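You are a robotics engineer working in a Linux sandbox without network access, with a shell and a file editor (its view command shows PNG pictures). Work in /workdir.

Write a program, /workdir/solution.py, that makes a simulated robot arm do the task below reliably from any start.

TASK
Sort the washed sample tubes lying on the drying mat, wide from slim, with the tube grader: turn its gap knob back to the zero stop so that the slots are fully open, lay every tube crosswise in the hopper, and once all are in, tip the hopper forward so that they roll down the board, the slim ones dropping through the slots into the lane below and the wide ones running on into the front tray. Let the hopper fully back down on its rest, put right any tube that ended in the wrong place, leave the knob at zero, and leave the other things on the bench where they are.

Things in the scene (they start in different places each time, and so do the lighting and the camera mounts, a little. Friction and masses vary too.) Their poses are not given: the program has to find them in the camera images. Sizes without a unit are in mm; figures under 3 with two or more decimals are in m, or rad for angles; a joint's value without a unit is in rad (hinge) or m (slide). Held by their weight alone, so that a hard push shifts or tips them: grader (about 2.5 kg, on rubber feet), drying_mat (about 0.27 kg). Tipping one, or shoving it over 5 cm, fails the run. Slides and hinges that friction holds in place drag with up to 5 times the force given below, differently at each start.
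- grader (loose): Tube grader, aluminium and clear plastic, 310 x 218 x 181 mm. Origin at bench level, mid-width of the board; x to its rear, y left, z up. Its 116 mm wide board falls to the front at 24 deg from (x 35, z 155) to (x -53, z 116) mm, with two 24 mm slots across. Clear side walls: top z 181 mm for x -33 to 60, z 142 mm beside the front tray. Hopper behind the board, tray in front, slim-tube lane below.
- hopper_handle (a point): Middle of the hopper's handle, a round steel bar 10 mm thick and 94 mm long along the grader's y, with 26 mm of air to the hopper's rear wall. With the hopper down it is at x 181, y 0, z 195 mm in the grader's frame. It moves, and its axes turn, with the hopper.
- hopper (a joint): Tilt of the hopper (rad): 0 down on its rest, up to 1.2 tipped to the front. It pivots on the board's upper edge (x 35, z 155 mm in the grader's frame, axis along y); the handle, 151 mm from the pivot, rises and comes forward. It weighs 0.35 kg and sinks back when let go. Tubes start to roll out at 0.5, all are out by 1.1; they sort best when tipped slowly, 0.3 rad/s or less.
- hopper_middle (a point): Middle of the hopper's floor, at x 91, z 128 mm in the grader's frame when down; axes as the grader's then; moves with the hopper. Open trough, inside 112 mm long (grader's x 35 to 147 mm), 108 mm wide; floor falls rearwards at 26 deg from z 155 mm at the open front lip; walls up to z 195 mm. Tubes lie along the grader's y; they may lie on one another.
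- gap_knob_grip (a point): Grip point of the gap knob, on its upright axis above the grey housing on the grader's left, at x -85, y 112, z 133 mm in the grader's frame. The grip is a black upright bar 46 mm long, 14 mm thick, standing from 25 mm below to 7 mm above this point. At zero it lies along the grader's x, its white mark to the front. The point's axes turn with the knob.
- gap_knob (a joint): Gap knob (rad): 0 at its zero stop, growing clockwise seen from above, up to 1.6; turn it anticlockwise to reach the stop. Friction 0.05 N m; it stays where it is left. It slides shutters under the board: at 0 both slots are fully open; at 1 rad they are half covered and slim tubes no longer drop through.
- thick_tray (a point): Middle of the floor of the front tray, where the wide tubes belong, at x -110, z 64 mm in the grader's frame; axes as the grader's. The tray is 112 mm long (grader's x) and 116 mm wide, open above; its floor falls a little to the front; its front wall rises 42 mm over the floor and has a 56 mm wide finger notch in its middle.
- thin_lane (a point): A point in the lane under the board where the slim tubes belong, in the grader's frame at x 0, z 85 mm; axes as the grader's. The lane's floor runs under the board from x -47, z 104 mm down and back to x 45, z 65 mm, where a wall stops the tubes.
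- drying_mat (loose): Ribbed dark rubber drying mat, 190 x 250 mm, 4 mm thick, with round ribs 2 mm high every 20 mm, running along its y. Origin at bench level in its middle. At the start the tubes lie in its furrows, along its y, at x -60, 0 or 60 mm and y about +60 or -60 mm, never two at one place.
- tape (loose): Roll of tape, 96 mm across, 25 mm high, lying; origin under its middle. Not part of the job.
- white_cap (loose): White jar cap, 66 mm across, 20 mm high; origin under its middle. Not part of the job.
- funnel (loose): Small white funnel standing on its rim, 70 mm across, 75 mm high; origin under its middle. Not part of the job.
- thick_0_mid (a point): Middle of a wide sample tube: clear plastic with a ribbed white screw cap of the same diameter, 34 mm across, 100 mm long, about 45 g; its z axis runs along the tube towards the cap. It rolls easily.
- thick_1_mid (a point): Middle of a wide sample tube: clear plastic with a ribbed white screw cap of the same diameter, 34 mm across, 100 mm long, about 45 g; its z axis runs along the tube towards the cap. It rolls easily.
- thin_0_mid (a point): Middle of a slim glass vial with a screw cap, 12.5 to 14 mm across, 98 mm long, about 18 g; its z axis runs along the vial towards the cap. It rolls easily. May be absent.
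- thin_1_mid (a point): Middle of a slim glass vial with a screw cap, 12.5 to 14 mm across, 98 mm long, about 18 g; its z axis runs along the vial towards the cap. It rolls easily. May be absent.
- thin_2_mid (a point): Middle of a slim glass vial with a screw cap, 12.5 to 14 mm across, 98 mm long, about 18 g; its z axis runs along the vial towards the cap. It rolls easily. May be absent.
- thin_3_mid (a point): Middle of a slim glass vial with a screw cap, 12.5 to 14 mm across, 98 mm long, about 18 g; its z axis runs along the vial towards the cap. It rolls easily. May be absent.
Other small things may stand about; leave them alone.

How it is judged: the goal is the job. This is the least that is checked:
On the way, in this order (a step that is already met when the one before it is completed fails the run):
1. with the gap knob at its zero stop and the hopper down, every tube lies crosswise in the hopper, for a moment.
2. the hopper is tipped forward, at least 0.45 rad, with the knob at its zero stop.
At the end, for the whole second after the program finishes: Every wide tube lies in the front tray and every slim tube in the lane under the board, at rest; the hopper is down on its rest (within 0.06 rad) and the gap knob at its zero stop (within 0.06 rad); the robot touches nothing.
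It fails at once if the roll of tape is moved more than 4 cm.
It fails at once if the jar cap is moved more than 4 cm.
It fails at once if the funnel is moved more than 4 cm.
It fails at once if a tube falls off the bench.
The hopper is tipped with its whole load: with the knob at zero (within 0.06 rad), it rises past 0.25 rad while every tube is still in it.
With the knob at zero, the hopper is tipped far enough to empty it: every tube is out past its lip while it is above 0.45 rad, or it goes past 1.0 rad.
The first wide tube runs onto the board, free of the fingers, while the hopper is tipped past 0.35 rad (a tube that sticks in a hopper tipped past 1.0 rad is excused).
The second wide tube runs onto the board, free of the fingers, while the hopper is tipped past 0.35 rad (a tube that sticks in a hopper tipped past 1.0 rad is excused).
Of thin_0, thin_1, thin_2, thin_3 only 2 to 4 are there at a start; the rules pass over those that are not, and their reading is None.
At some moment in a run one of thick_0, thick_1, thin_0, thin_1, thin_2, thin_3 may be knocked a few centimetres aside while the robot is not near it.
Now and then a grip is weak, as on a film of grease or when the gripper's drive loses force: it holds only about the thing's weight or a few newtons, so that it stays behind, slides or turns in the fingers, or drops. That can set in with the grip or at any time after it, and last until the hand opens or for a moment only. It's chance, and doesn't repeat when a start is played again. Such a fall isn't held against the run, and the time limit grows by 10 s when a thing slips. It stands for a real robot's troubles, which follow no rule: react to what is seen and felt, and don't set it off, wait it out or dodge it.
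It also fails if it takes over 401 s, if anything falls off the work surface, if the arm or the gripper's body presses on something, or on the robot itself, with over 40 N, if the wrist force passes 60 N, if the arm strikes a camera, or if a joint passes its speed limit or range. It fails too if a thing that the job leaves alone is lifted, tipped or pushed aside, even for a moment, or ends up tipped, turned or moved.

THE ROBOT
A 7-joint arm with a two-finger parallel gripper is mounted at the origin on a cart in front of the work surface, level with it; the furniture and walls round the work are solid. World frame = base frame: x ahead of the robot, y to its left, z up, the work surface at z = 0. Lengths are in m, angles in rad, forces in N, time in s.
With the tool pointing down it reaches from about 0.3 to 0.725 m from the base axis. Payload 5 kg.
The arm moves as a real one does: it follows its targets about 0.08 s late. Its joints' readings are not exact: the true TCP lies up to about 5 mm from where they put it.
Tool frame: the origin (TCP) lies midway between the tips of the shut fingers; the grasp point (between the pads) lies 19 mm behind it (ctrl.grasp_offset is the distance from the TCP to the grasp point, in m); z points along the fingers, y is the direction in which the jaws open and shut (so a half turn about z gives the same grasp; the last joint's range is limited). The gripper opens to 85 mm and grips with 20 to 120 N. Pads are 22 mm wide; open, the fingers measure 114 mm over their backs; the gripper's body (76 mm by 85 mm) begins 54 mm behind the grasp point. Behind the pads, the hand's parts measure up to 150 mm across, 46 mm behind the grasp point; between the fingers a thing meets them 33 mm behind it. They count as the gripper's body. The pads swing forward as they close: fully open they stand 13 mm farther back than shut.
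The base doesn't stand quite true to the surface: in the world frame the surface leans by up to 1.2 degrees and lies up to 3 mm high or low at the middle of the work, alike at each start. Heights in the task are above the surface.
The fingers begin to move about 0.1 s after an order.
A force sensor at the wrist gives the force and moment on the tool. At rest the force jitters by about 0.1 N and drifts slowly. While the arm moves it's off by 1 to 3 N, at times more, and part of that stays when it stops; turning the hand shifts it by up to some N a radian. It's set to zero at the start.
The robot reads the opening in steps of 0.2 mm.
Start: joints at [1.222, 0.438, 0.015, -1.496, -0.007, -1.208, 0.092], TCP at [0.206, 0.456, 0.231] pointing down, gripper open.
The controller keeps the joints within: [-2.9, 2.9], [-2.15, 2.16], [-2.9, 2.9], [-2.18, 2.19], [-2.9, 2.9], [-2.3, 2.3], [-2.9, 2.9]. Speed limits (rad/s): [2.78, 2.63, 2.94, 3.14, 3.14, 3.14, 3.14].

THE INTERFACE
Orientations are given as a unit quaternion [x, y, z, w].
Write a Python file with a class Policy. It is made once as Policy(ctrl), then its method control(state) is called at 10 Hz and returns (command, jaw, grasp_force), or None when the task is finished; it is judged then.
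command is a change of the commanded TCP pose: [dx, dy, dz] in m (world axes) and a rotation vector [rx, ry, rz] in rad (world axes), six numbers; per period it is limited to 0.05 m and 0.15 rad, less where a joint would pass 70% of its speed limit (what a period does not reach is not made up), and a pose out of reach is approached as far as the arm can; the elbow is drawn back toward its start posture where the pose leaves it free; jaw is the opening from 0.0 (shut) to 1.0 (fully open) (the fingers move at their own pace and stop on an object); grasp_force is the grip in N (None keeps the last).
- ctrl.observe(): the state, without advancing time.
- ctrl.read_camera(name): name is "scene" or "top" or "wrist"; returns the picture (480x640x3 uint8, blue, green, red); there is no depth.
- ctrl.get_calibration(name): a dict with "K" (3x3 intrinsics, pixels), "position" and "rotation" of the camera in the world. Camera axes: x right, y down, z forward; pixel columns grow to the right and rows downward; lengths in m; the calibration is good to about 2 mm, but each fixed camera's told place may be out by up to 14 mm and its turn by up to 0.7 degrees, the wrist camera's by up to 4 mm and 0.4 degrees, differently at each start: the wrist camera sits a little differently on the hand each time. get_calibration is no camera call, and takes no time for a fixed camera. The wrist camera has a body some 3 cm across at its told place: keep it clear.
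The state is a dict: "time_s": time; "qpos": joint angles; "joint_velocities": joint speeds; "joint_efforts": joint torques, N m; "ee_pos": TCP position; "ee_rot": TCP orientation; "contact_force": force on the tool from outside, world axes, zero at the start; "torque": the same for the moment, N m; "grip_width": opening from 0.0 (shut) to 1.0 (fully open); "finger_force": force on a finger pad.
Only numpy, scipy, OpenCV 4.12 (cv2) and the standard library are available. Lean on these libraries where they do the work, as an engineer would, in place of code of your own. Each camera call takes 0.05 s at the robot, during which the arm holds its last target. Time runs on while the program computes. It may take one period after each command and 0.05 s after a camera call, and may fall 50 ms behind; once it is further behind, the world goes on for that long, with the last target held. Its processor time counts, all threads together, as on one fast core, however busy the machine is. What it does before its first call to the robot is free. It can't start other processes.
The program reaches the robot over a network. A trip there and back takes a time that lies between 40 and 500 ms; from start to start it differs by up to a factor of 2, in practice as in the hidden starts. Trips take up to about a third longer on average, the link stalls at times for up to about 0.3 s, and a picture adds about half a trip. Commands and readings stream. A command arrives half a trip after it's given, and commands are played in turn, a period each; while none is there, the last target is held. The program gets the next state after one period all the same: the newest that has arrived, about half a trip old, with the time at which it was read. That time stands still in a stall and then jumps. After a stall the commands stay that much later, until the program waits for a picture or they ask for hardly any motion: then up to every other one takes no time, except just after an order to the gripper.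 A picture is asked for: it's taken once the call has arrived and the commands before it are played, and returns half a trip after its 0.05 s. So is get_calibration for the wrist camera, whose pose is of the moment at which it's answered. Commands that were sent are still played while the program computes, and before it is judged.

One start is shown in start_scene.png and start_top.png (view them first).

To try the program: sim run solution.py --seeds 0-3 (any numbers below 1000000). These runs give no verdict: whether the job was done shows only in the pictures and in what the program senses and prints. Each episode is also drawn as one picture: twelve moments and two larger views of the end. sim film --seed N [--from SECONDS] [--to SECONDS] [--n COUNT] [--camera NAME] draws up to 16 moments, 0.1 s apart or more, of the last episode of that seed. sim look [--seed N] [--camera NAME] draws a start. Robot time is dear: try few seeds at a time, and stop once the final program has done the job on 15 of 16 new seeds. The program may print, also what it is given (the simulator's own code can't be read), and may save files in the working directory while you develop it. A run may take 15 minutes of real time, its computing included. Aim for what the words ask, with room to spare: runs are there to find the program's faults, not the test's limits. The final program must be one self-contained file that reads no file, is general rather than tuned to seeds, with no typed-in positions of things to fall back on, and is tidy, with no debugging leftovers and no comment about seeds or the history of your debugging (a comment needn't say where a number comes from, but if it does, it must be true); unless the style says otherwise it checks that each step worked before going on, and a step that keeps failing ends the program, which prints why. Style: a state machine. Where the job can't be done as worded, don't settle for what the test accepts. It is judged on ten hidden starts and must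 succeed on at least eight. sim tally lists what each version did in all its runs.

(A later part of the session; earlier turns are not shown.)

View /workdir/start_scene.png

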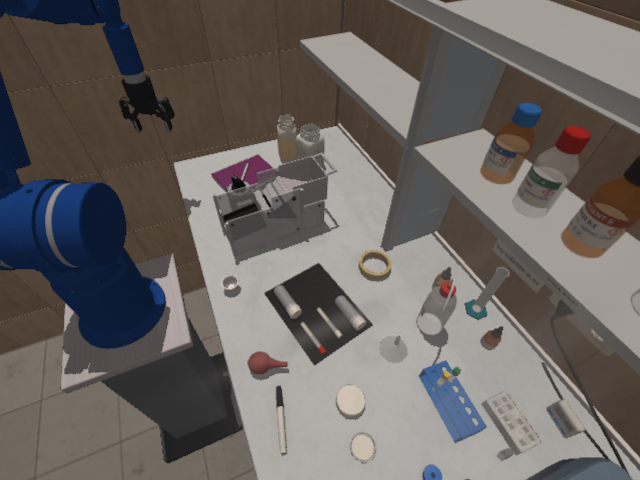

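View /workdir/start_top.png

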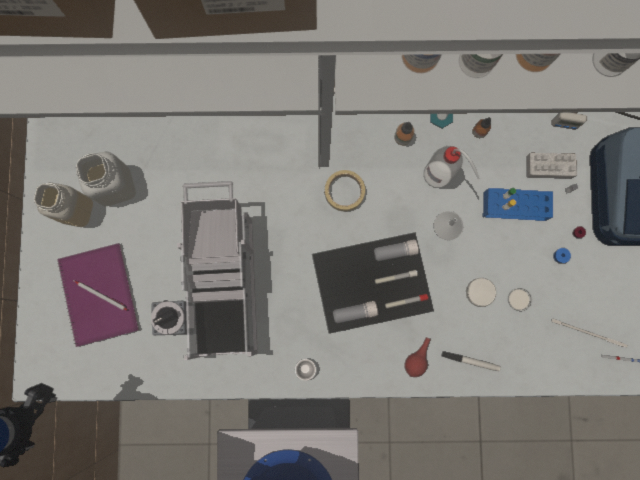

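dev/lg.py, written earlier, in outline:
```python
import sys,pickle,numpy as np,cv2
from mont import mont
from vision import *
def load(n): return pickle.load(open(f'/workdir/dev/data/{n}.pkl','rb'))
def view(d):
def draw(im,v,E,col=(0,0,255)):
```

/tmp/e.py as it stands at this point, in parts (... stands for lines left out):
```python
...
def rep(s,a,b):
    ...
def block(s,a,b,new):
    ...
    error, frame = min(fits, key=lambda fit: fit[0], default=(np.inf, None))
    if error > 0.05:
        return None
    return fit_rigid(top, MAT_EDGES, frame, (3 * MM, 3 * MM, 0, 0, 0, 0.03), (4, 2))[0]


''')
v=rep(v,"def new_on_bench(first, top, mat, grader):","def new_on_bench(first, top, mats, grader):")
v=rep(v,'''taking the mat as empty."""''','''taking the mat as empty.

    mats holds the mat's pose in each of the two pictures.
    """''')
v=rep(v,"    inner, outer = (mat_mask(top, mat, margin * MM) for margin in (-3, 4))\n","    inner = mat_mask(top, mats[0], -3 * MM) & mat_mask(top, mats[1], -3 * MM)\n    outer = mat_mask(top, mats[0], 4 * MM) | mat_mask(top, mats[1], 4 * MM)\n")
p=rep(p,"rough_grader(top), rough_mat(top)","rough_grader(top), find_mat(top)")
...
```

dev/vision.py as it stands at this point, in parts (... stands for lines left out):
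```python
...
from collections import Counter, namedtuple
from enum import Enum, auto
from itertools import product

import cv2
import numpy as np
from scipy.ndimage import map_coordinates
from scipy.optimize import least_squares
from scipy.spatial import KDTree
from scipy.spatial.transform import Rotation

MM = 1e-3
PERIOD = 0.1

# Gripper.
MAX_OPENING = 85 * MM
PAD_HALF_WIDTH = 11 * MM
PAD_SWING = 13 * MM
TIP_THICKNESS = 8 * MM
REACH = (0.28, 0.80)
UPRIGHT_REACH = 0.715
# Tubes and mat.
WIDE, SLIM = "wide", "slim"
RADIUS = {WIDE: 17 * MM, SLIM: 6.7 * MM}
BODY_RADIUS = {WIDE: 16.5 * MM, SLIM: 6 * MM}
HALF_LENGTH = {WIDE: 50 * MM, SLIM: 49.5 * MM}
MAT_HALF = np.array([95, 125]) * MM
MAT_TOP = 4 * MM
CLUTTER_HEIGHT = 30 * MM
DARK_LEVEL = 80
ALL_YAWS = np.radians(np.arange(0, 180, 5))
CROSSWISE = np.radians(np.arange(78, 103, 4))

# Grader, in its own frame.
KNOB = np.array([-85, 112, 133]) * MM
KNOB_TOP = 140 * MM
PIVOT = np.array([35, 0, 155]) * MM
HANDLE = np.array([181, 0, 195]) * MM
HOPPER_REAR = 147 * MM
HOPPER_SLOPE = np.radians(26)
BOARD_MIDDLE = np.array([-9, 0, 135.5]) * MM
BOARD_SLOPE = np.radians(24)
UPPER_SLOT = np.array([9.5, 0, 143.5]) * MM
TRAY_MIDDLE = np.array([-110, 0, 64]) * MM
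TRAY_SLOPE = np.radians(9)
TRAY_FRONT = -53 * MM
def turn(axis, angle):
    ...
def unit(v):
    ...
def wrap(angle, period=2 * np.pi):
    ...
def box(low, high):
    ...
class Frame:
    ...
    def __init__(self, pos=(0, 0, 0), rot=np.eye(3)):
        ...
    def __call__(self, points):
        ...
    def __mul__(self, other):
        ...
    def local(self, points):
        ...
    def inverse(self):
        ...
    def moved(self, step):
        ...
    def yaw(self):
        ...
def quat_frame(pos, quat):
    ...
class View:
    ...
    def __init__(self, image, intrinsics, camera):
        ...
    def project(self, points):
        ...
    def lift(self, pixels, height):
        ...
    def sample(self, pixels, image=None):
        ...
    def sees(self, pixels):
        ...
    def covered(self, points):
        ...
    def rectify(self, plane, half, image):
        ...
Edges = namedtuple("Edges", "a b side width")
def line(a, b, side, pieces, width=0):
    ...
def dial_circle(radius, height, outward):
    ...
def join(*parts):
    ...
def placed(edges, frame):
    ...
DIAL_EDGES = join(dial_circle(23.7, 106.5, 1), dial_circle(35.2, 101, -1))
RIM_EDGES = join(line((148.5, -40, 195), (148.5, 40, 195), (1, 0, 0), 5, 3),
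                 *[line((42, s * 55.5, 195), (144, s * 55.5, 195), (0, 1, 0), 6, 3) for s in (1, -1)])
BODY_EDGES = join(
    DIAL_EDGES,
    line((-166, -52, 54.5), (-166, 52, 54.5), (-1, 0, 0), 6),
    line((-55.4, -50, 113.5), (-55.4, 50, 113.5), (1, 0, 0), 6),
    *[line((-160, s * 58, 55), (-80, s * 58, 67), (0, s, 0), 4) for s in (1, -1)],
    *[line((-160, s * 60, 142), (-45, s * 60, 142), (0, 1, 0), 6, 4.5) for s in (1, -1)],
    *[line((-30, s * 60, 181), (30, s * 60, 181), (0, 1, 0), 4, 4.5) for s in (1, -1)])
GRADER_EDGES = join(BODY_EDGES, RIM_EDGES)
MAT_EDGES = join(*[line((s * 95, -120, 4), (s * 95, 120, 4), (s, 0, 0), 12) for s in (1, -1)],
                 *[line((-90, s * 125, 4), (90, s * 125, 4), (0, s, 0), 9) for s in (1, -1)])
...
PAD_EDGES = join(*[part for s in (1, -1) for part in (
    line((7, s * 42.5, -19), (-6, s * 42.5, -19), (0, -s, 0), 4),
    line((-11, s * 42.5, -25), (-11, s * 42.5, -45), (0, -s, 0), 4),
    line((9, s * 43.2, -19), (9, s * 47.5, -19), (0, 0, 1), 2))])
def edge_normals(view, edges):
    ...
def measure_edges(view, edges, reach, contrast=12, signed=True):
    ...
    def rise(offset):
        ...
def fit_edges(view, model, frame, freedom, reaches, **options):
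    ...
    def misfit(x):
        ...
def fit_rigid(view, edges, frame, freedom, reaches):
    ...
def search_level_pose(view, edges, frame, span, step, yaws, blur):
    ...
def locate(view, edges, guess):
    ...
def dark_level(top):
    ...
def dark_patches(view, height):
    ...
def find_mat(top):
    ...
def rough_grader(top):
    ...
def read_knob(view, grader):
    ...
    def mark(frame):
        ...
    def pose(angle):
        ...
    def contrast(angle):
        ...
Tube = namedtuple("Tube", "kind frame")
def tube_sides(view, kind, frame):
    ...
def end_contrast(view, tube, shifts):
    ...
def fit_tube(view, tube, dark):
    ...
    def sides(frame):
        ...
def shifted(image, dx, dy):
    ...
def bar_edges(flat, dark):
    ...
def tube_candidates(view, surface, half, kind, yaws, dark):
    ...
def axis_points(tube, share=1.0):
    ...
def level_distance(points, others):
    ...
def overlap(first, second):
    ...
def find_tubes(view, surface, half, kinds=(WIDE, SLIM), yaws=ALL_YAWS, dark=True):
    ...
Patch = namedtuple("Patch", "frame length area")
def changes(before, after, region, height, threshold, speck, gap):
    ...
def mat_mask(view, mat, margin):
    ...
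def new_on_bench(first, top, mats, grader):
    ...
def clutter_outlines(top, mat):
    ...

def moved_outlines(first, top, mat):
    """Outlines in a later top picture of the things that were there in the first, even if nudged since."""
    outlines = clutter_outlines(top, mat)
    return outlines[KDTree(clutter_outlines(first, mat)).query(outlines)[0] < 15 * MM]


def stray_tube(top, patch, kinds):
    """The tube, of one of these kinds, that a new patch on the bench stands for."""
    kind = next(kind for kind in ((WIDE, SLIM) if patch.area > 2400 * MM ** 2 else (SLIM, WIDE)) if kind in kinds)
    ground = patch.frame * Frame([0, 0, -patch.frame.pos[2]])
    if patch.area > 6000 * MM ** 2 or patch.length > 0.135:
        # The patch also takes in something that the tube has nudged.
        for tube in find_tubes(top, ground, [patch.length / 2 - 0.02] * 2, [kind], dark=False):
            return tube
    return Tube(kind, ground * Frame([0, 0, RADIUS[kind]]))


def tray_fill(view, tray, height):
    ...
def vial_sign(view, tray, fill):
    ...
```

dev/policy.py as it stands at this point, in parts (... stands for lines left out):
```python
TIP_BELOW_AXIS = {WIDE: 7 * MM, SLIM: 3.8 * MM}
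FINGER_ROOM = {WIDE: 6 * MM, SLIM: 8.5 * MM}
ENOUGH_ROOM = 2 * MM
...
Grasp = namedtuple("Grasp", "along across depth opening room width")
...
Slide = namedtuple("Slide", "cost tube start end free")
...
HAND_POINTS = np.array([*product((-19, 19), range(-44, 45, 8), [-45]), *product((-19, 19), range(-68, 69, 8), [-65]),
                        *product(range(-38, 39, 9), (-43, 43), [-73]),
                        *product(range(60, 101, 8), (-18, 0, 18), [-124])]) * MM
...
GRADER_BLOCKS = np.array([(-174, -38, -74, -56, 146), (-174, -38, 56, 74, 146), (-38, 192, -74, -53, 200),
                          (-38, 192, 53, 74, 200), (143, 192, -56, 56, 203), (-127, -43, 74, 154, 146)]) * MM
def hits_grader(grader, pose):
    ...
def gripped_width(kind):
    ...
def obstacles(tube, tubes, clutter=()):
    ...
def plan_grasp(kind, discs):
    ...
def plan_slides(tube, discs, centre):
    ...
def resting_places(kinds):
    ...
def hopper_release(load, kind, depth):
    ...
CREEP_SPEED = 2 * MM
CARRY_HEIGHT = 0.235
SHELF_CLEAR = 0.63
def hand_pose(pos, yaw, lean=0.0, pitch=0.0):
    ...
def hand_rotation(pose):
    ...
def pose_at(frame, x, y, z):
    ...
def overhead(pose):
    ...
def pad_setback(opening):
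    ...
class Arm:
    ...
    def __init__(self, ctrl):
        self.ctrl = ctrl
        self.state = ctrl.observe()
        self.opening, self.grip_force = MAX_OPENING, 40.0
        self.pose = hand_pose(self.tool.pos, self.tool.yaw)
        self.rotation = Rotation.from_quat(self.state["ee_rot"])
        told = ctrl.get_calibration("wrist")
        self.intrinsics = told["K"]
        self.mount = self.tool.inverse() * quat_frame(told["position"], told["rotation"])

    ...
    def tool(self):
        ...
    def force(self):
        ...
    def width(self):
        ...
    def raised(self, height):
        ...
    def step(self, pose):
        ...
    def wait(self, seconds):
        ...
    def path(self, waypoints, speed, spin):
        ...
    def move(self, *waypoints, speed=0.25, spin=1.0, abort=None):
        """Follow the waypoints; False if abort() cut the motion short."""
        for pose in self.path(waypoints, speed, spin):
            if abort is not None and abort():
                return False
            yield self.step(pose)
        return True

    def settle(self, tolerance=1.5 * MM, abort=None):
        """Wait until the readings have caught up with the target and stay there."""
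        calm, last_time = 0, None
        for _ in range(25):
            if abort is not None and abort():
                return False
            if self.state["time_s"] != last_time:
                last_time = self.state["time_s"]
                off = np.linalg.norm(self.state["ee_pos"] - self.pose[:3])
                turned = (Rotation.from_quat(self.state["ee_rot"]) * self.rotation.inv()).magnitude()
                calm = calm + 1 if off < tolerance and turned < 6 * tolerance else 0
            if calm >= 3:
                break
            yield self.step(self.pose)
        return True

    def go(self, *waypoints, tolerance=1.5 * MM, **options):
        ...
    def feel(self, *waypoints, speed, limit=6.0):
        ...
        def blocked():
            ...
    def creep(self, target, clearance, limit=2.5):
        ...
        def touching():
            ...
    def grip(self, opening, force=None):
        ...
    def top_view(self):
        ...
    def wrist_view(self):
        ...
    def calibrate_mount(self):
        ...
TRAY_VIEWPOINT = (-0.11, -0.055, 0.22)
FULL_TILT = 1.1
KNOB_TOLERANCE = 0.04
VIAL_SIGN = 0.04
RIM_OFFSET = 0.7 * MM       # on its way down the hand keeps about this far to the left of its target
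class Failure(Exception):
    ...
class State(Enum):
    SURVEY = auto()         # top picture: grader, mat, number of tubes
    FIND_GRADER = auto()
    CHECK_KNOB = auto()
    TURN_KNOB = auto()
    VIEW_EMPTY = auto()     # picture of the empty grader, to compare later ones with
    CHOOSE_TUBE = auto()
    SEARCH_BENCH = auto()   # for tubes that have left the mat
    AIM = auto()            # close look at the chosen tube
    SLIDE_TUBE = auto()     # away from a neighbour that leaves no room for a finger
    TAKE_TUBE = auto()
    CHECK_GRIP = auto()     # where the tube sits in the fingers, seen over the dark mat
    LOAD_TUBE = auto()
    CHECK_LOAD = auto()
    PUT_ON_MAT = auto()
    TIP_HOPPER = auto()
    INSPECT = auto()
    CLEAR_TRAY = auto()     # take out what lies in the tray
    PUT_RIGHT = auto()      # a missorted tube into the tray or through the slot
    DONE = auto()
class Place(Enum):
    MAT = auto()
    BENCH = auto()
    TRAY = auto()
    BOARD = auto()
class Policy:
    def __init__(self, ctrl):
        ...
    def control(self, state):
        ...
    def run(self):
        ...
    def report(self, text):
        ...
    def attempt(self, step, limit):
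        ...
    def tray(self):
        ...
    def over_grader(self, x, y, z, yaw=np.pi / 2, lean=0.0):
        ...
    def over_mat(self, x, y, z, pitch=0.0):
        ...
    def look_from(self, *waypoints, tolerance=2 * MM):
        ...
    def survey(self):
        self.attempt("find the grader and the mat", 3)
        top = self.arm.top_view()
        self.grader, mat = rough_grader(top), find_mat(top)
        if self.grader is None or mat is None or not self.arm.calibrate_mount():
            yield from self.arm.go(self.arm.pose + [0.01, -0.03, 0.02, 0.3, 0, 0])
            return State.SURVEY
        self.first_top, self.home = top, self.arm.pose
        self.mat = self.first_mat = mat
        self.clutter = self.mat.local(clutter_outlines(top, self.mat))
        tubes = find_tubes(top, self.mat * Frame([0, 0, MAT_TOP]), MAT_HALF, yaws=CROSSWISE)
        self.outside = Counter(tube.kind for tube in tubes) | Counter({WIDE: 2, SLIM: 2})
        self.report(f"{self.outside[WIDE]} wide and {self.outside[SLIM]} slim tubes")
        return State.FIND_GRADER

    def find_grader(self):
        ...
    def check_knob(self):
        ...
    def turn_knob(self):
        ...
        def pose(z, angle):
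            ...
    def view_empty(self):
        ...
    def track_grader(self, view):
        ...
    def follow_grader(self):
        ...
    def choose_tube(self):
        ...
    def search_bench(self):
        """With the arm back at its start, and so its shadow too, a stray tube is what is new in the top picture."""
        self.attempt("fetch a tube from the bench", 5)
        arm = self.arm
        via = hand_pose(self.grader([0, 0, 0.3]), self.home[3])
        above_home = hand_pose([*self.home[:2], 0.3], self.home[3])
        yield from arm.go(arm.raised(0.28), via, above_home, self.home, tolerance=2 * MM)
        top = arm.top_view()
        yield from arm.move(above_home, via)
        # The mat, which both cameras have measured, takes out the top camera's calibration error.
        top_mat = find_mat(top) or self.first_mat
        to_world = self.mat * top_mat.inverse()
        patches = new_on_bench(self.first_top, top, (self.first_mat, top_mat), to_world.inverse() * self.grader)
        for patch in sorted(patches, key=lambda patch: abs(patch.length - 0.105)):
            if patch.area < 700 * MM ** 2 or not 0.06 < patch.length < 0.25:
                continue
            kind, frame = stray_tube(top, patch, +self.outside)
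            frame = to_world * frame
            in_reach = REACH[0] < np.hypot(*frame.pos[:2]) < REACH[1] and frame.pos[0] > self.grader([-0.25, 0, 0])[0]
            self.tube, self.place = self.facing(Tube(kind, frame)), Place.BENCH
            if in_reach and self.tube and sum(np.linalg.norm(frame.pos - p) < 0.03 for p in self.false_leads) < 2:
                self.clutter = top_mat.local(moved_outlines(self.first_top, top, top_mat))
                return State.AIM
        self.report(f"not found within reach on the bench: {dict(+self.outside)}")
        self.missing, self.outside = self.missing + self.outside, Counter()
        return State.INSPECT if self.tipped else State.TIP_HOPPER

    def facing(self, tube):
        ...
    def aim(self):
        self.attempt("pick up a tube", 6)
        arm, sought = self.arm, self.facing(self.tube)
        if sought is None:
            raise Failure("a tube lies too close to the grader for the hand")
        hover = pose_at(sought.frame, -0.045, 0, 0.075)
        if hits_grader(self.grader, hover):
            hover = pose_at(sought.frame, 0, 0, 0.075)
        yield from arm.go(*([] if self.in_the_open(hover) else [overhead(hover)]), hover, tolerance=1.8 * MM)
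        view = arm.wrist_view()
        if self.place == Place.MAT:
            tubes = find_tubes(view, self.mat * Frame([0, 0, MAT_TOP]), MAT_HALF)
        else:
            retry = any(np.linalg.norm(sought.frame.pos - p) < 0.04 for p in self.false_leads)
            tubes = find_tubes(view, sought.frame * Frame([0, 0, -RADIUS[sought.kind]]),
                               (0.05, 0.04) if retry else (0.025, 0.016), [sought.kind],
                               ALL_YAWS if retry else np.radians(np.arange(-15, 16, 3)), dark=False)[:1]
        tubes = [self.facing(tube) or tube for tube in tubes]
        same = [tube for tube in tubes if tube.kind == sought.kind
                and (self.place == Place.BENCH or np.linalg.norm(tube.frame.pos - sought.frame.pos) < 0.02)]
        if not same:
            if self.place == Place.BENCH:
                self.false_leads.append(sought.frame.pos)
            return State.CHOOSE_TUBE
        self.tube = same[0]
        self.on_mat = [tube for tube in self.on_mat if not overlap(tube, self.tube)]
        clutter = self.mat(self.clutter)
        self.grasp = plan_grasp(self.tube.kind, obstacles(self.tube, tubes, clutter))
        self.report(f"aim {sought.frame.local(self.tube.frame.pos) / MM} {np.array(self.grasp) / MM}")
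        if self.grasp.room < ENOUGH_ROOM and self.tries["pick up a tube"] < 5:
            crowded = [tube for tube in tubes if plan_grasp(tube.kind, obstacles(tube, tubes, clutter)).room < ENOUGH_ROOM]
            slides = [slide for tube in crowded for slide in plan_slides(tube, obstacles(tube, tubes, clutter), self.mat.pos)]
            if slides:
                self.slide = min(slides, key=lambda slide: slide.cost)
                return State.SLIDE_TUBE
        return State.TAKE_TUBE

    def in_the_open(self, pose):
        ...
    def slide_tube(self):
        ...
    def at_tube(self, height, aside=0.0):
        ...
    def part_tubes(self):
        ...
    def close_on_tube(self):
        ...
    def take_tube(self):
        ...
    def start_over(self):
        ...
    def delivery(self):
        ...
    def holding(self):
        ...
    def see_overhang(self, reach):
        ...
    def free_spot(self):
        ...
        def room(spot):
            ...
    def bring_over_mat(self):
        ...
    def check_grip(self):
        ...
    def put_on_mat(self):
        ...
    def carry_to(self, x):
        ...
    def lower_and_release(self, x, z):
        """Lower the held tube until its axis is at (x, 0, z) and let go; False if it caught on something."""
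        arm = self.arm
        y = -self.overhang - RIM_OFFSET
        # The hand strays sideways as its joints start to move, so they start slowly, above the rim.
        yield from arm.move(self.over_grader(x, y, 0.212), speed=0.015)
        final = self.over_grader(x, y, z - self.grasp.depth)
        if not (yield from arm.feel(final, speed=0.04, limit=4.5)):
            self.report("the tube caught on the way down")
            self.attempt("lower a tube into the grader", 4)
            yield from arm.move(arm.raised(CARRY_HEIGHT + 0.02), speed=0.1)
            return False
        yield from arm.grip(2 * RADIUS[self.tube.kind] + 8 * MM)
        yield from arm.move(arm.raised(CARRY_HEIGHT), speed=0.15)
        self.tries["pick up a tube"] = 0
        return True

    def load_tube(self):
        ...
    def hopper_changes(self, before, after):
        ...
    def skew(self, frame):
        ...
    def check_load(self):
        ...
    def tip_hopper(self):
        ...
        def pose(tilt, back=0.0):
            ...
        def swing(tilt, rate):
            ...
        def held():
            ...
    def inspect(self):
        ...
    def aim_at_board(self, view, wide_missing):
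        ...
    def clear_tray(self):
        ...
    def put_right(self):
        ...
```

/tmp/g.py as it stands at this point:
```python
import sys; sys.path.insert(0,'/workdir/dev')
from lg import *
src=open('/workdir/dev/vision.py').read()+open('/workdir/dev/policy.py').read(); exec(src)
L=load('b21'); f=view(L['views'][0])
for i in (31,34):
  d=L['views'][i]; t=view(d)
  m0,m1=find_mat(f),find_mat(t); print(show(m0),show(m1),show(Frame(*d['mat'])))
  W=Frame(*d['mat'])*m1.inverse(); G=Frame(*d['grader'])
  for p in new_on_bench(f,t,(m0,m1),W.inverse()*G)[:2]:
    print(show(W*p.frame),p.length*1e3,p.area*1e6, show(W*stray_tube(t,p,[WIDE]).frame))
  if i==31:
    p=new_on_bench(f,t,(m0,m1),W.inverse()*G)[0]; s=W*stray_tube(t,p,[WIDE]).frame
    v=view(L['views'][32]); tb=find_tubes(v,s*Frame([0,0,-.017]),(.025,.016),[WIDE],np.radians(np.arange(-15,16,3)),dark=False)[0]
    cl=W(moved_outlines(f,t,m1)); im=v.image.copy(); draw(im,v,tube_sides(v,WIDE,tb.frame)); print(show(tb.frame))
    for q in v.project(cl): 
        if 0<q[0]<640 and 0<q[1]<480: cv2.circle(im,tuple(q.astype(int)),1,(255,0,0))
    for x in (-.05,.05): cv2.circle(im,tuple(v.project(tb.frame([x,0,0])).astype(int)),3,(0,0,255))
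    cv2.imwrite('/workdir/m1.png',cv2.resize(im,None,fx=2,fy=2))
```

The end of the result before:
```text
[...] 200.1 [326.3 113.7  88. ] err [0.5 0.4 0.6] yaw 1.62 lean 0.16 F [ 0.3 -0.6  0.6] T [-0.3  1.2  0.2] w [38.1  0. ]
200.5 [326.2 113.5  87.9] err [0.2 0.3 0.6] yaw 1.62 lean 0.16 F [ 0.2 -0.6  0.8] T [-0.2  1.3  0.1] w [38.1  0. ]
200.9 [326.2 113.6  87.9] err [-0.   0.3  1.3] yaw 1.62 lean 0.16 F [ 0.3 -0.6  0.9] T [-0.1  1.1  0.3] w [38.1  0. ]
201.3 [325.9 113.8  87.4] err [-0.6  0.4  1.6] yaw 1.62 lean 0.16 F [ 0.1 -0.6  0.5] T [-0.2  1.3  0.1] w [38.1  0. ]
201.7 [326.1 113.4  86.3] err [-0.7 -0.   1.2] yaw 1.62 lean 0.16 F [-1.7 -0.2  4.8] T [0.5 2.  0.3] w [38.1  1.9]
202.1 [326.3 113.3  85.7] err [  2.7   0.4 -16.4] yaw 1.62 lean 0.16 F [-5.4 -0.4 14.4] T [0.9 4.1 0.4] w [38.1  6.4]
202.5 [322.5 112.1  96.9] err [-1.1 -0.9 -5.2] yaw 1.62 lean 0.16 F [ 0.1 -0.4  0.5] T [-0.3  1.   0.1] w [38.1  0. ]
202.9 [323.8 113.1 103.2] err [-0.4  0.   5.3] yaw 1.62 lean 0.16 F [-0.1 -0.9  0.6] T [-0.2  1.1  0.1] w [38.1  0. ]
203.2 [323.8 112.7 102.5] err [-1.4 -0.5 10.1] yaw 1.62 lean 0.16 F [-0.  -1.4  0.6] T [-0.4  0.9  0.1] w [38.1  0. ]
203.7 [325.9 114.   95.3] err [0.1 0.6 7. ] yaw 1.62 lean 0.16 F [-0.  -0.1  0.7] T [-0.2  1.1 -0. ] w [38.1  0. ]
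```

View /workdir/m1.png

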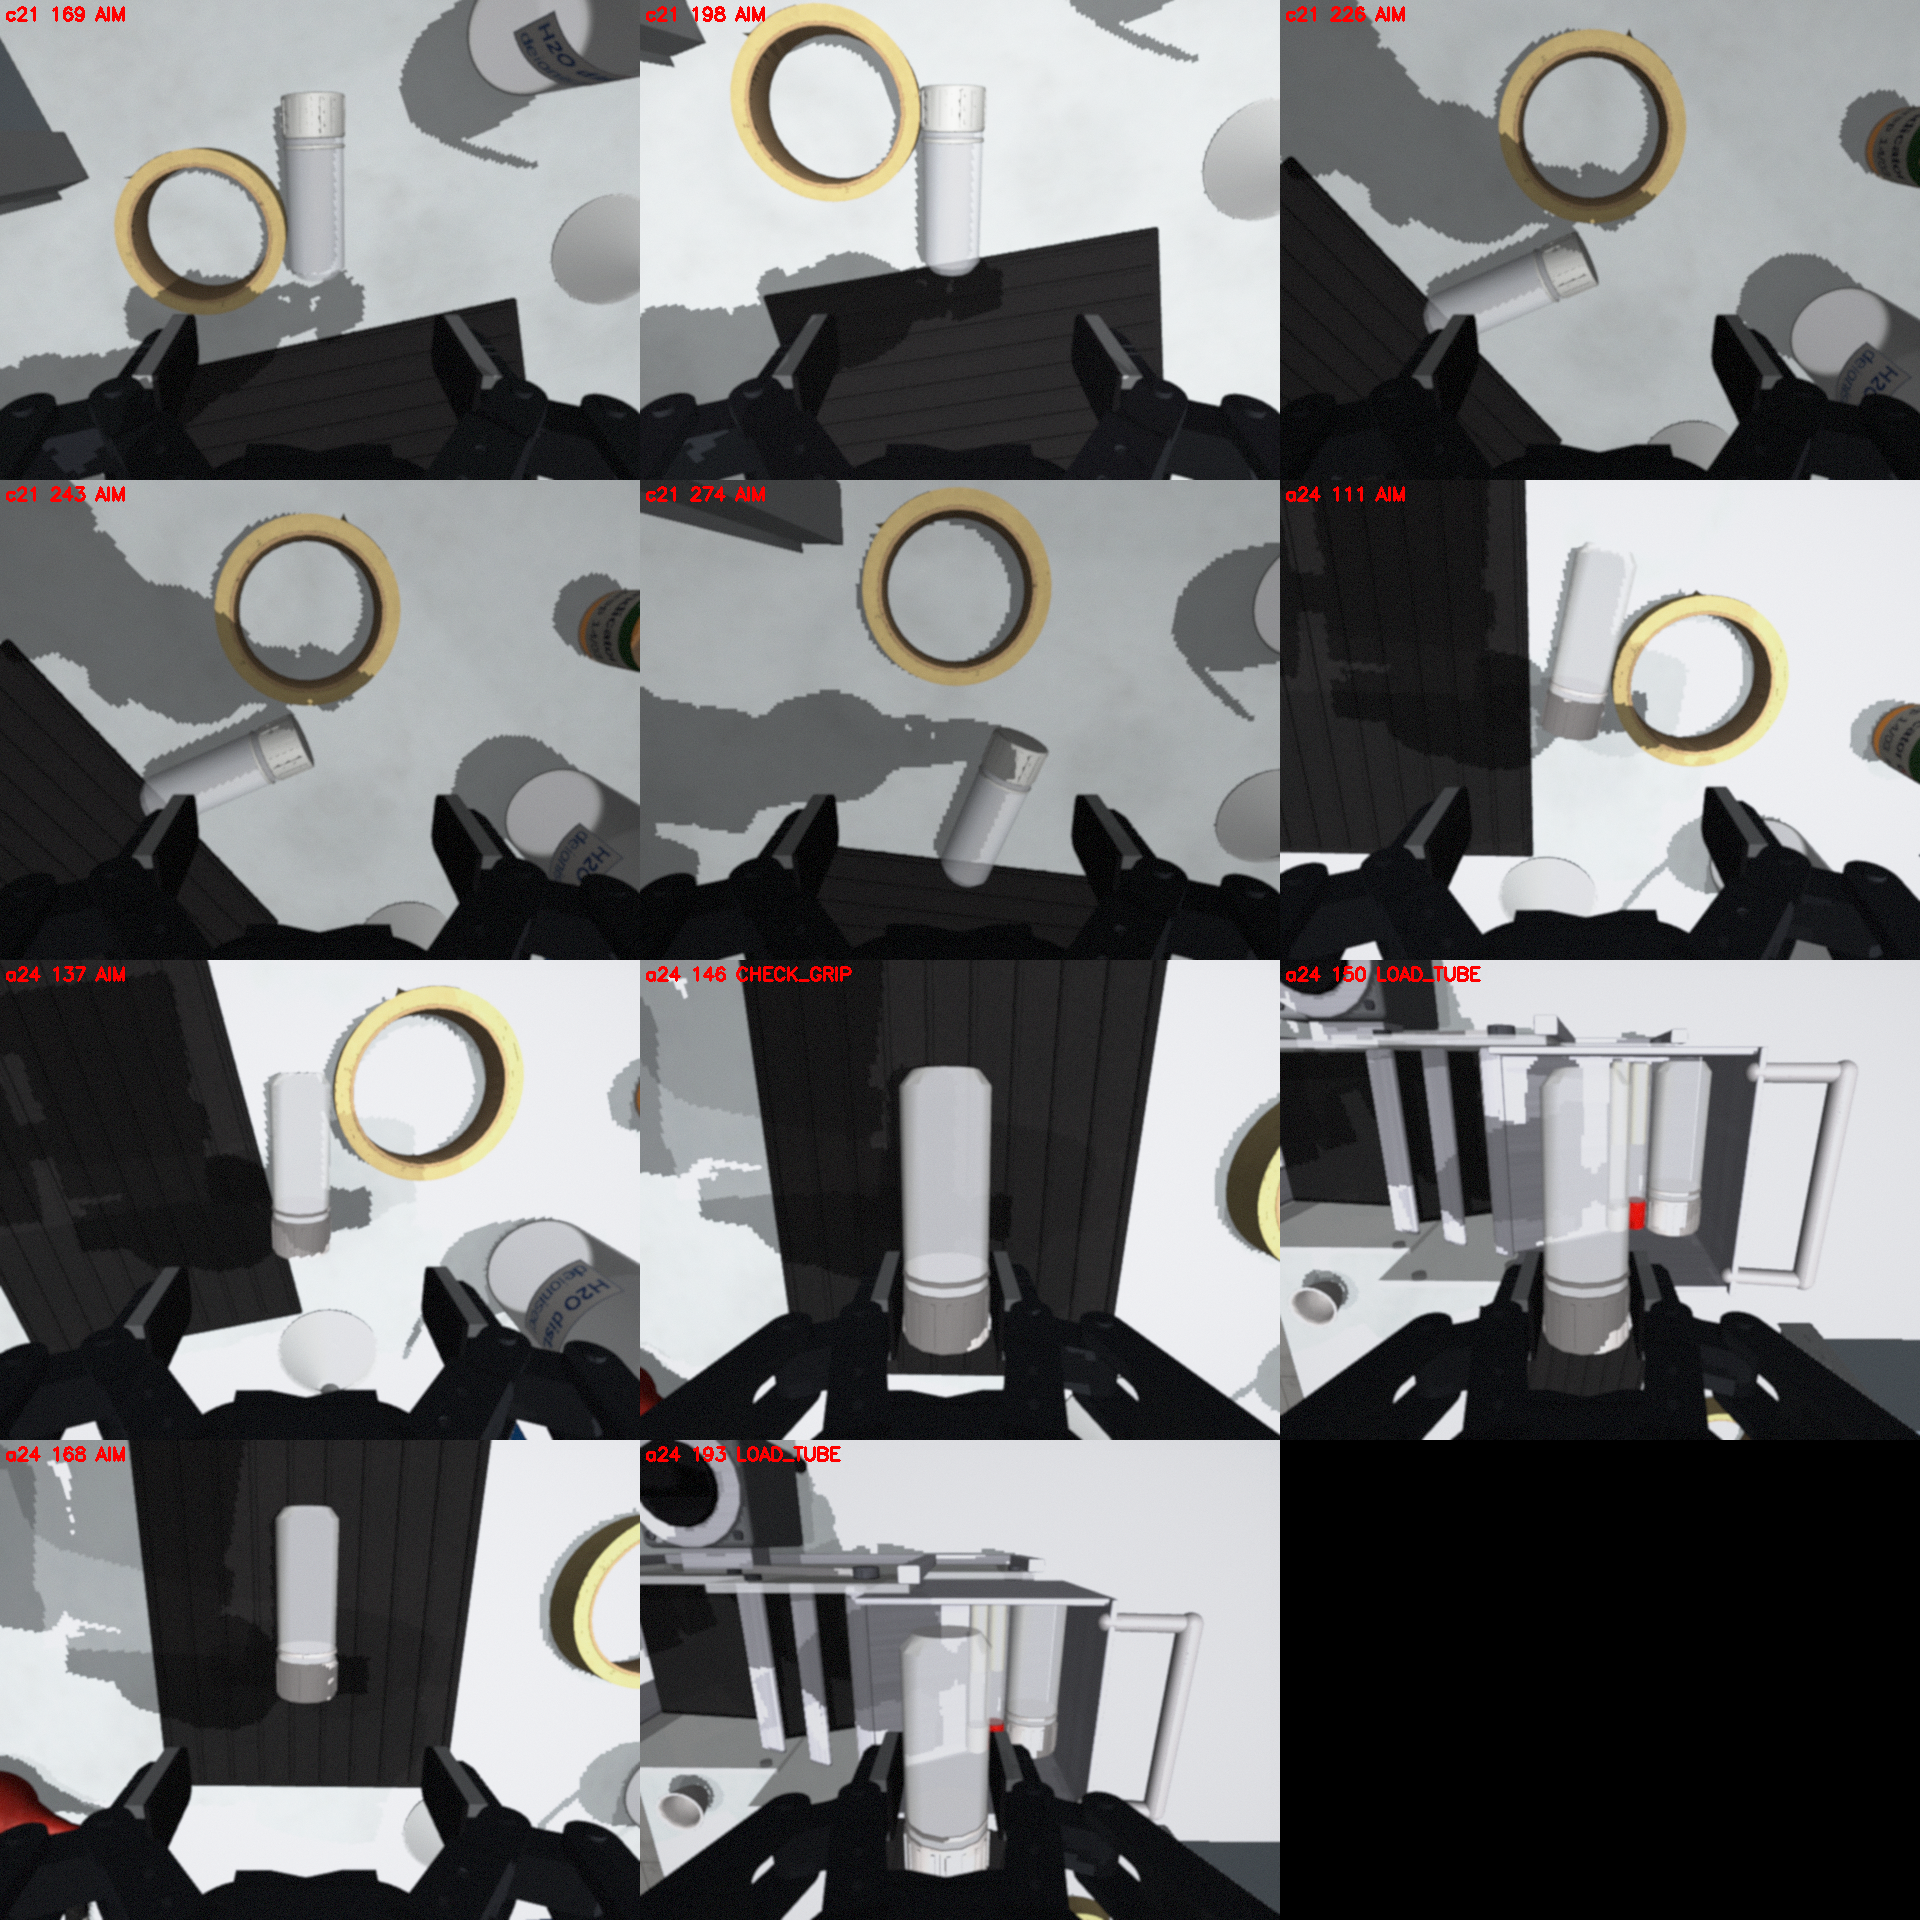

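```bash
cd /workdir/dev; cat > /tmp/e.py <<'E'
p=open('policy.py').read(); v=open('vision.py').read()
def rep(s,a,b):
    assert s.count(a)==1,(s.count(a),a); return s.replace(a,b)
def block(s,a,b,new):
    i=s.index(a); j=s.index(b,i); return s[:i]+new+s[j:]
v=block(v,"def new_on_bench(","def stray_tube",'''def coloured_things(view, margin):
    """Mask, grown by a margin, of coloured things larger than a vial's cap: the tape, above all."""
    image = cv2.blur(view.image, (3, 3)).astype(np.float32)
    coloured = (np.ptp(image, axis=2) > 0.22 * (image.max(2) + 30)).astype(np.uint8)
    _, labels, stats, _ = cv2.connectedComponentsWithStats(coloured)
    pixel = view.camera.pos[2] / view.K[0, 0]
    large = stats[:, [cv2.CC_STAT_WIDTH, cv2.CC_STAT_HEIGHT]].max(1) * pixel > 40 * MM
    size = 2 * round(margin / pixel) + 1
    return cv2.dilate(coloured & large[labels], cv2.getStructuringElement(cv2.MORPH_ELLIPSE, (size, size)))


def new_on_bench(first, top, mats, grader):
    """Patches beside the grader that are new since the first top picture, taking the mat as empty.

    mats holds the mat's pose in each picture. Coloured things are left out, as a tube may have nudged them.
    """
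    dark = dark_level(first)
    before = cv2.inpaint(first.image, coloured_things(first, 10 * MM), 3, cv2.INPAINT_TELEA)
    before, after = (np.maximum(image, np.uint8(dark)) for image in (before, top.image))
    inner = mat_mask(top, mats[0], -3 * MM) & mat_mask(top, mats[1], -3 * MM)
    outer = mat_mask(top, mats[0], 4 * MM) | mat_mask(top, mats[1], 4 * MM)
    before[inner > 0] = dark
    body, housing = box((-0.175, -0.075, 0), (0.195, 0.075, 0.2)), box((-0.13, 0.06, 0), (-0.04, 0.16, 0.145))
    hidden = top.covered(grader(body)) | top.covered(grader(housing)) | coloured_things(top, 10 * MM)
    return changes(View(before, top.K, top.camera), View(after, top.K, top.camera),
                   1 - ((outer - inner) | hidden), 0.01, 0.06, 1, 7)


def mask_points(view, mask, height):
    return view.lift(np.argwhere(mask)[:, ::-1].astype(float), height)


def pale_outlines(top, mat):
    """Points on the outlines of the uncoloured things that stand round the mat, from the top picture."""
    smooth = cv2.GaussianBlur(np.log(top.image.astype(np.float32) + 20), (0, 0), 1)
    slope = np.hypot(*np.gradient(smooth, axis=(0, 1))).max(2)
    left_out = mat_mask(top, mat, 10 * MM) | coloured_things(top, 16 * MM)
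    return mask_points(top, (slope > 0.035) & (left_out == 0), CLUTTER_HEIGHT)


''')
v=rep(v,"CLUTTER_HEIGHT = 30 * MM","CLUTTER_HEIGHT = 20 * MM")
v=rep(v,"from scipy.spatial import KDTree\n","")
p=rep(p,"clutter_outlines(top, self.mat)","pale_outlines(top, self.mat)")
p=rep(p,"                self.clutter = top_mat.local(moved_outlines(self.first_top, top, top_mat))\n","")
p=rep(p,"        view = arm.wrist_view()\n        if self.place == Place.MAT:\n","        view = arm.wrist_view()\n        coloured = coloured_things(view, 0) & view.usable\n        if self.place == Place.MAT:\n")
p=rep(p,"            retry = any(","            view.usable &= 1 - coloured\n            retry = any(")
p=rep(p,"        clutter = self.mat(self.clutter)\n","        outline = coloured - cv2.erode(coloured, np.ones((3, 3)))\n        clutter = np.r_[self.mat(self.clutter), mask_points(view, outline, sought.frame([0, 0, CLUTTER_HEIGHT - RADIUS[sought.kind]])[2])]\n")
# touchdown just short of the release height
p=rep(p,'''            return True
        yield from self.go(start, speed=0.1, tolerance=3 * MM)''','''            return True
        self.blocked_at = self.tool.pos
        yield from self.go(start, speed=0.1, tolerance=3 * MM)''')
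p=rep(p,"        self.opening, self.grip_force = MAX_OPENING, 40.0\n","        self.opening, self.grip_force = MAX_OPENING, 40.0\n        self.blocked_at = None      # where the last guarded motion met something\n")
p=rep(p,'''        if not (yield from arm.feel(final, speed=0.04, limit=4.5)):
            self.report''','''        down = yield from arm.feel(final, speed=0.04, limit=4.5)
        if not down and arm.blocked_at[2] < final[2] + 12 * MM:
            # It is well past the rim and has only touched down early.
            final[2] = arm.blocked_at[2] + 7 * MM
            down = yield from arm.feel(final, speed=0.04, limit=4.5)
        if not down:
            self.report''')
open('policy.py','w').write(p); open('vision.py','w').write(v)
E
python3 /tmp/e.py; cat > /tmp/g.py <<'E'
import sys,time; sys.path.insert(0,'/workdir/dev')
from lg import *
src=open('/workdir/dev/vision.py').read()+open('/workdir/dev/policy.py').read(); exec(src)
ims=[]
for n in ('c21','a24','bench5','bench6'):
  L=load(n); V=L['views']; f=view(V[0]); m0=find_mat(f); pale=m0.local(pale_outlines(f,m0))
  for i,d in enumerate(V):
    if i==0 or d['cam'][0][2]<0.7 or abs(d['cam'][1][2,2])<.9: continue
    t=view(d); m1=find_mat(t) or m0; M=Frame(*d['mat'])
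    W=M*m1.inverse(); G=Frame(*d['grader']); t0=time.time()
    P=[p for p in new_on_bench(f,t,(m0,m1),W.inverse()*G) if p.area>7e-4 and .06<p.length<.25]
    print(n,i,round(time.time()-t0,2),[(show(W*p.frame)[[0,1,3]],round(p.length*1e3),round(p.area*1e6)) for p in P])
    if n[0]=='b': continue
    p=[p for p in P if p.frame.pos[0]>.3][0]; s=W*stray_tube(t,p,[WIDE]).frame
    v=view(V[i+1]); col=coloured_things(v,0)&v.usable; v.usable&=1-col
    im=v.image.copy(); draw(im,v,tube_sides(v,WIDE,s),(0,160,0))
    tb=find_tubes(v,s*Frame([0,0,-.017]),(.025,.016),[WIDE],np.radians(np.arange(-15,16,3)),dark=False)[:1]
    cl=np.r_[M(pale),mask_points(v,col-cv2.erode(col,np.ones((3,3))),s.pos[2]+.003)]
    for q in v.project(cl):
        if 0<q[0]<640 and 0<q[1]<480: im[int(q[1]),int(q[0])]=(255,0,0)
    for u in tb:
        draw(im,v,tube_sides(v,WIDE,u.frame)); g=plan_grasp(WIDE,obstacles(u,tb,cl)); print('    ',np.array(g)*1e3)
        for x in (-.05,.05): cv2.circle(im,tuple(v.project(u.frame([x,0,0])).astype(int)),3,(0,0,255))
        for sgn in (1,-1): cv2.polylines(im,[v.project(u.frame([[g.along+a,g.across+sgn*(g.opening/2+b),0] for a,b in((-.011,0),(.011,0),(.011,.008),(-.011,.008))])).astype(np.int32)],True,(255,0,255))
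    ims.append(im)
mont(ims,'/workdir/m1.png',3)
E
python3 /tmp/g.py
```

View /workdir/m1.png

```text
c21 31 0.16 [(array([ 709.9, -215.7, 2759.7]), 116, 3540)]
     [-30.    1.6   7.   41.9   2.9  32. ]
c21 34 0.15 [(array([ 661.3, -198.3, 2753.8]), 96, 2851), (array([  93.3,  121.1, 1628.5]), 83, 740)]
     [16.   0.6  7.  43.7  4.7 32. ]
c21 37 0.16 [(array([  93.2,  121.1, 1657.9]), 83, 759)]
Traceback (most recent call last):
  File "/tmp/g.py", line 14, in <module>
    p=[p for p in P if p.frame.pos[0]>.3][0]; s=W*stray_tube(t,p,[WIDE]).frame
      ~~~~~~~~~~~~~~~~~~~~~~~~~~~~~~~~~~~^^^
IndexError: list index out of range
```

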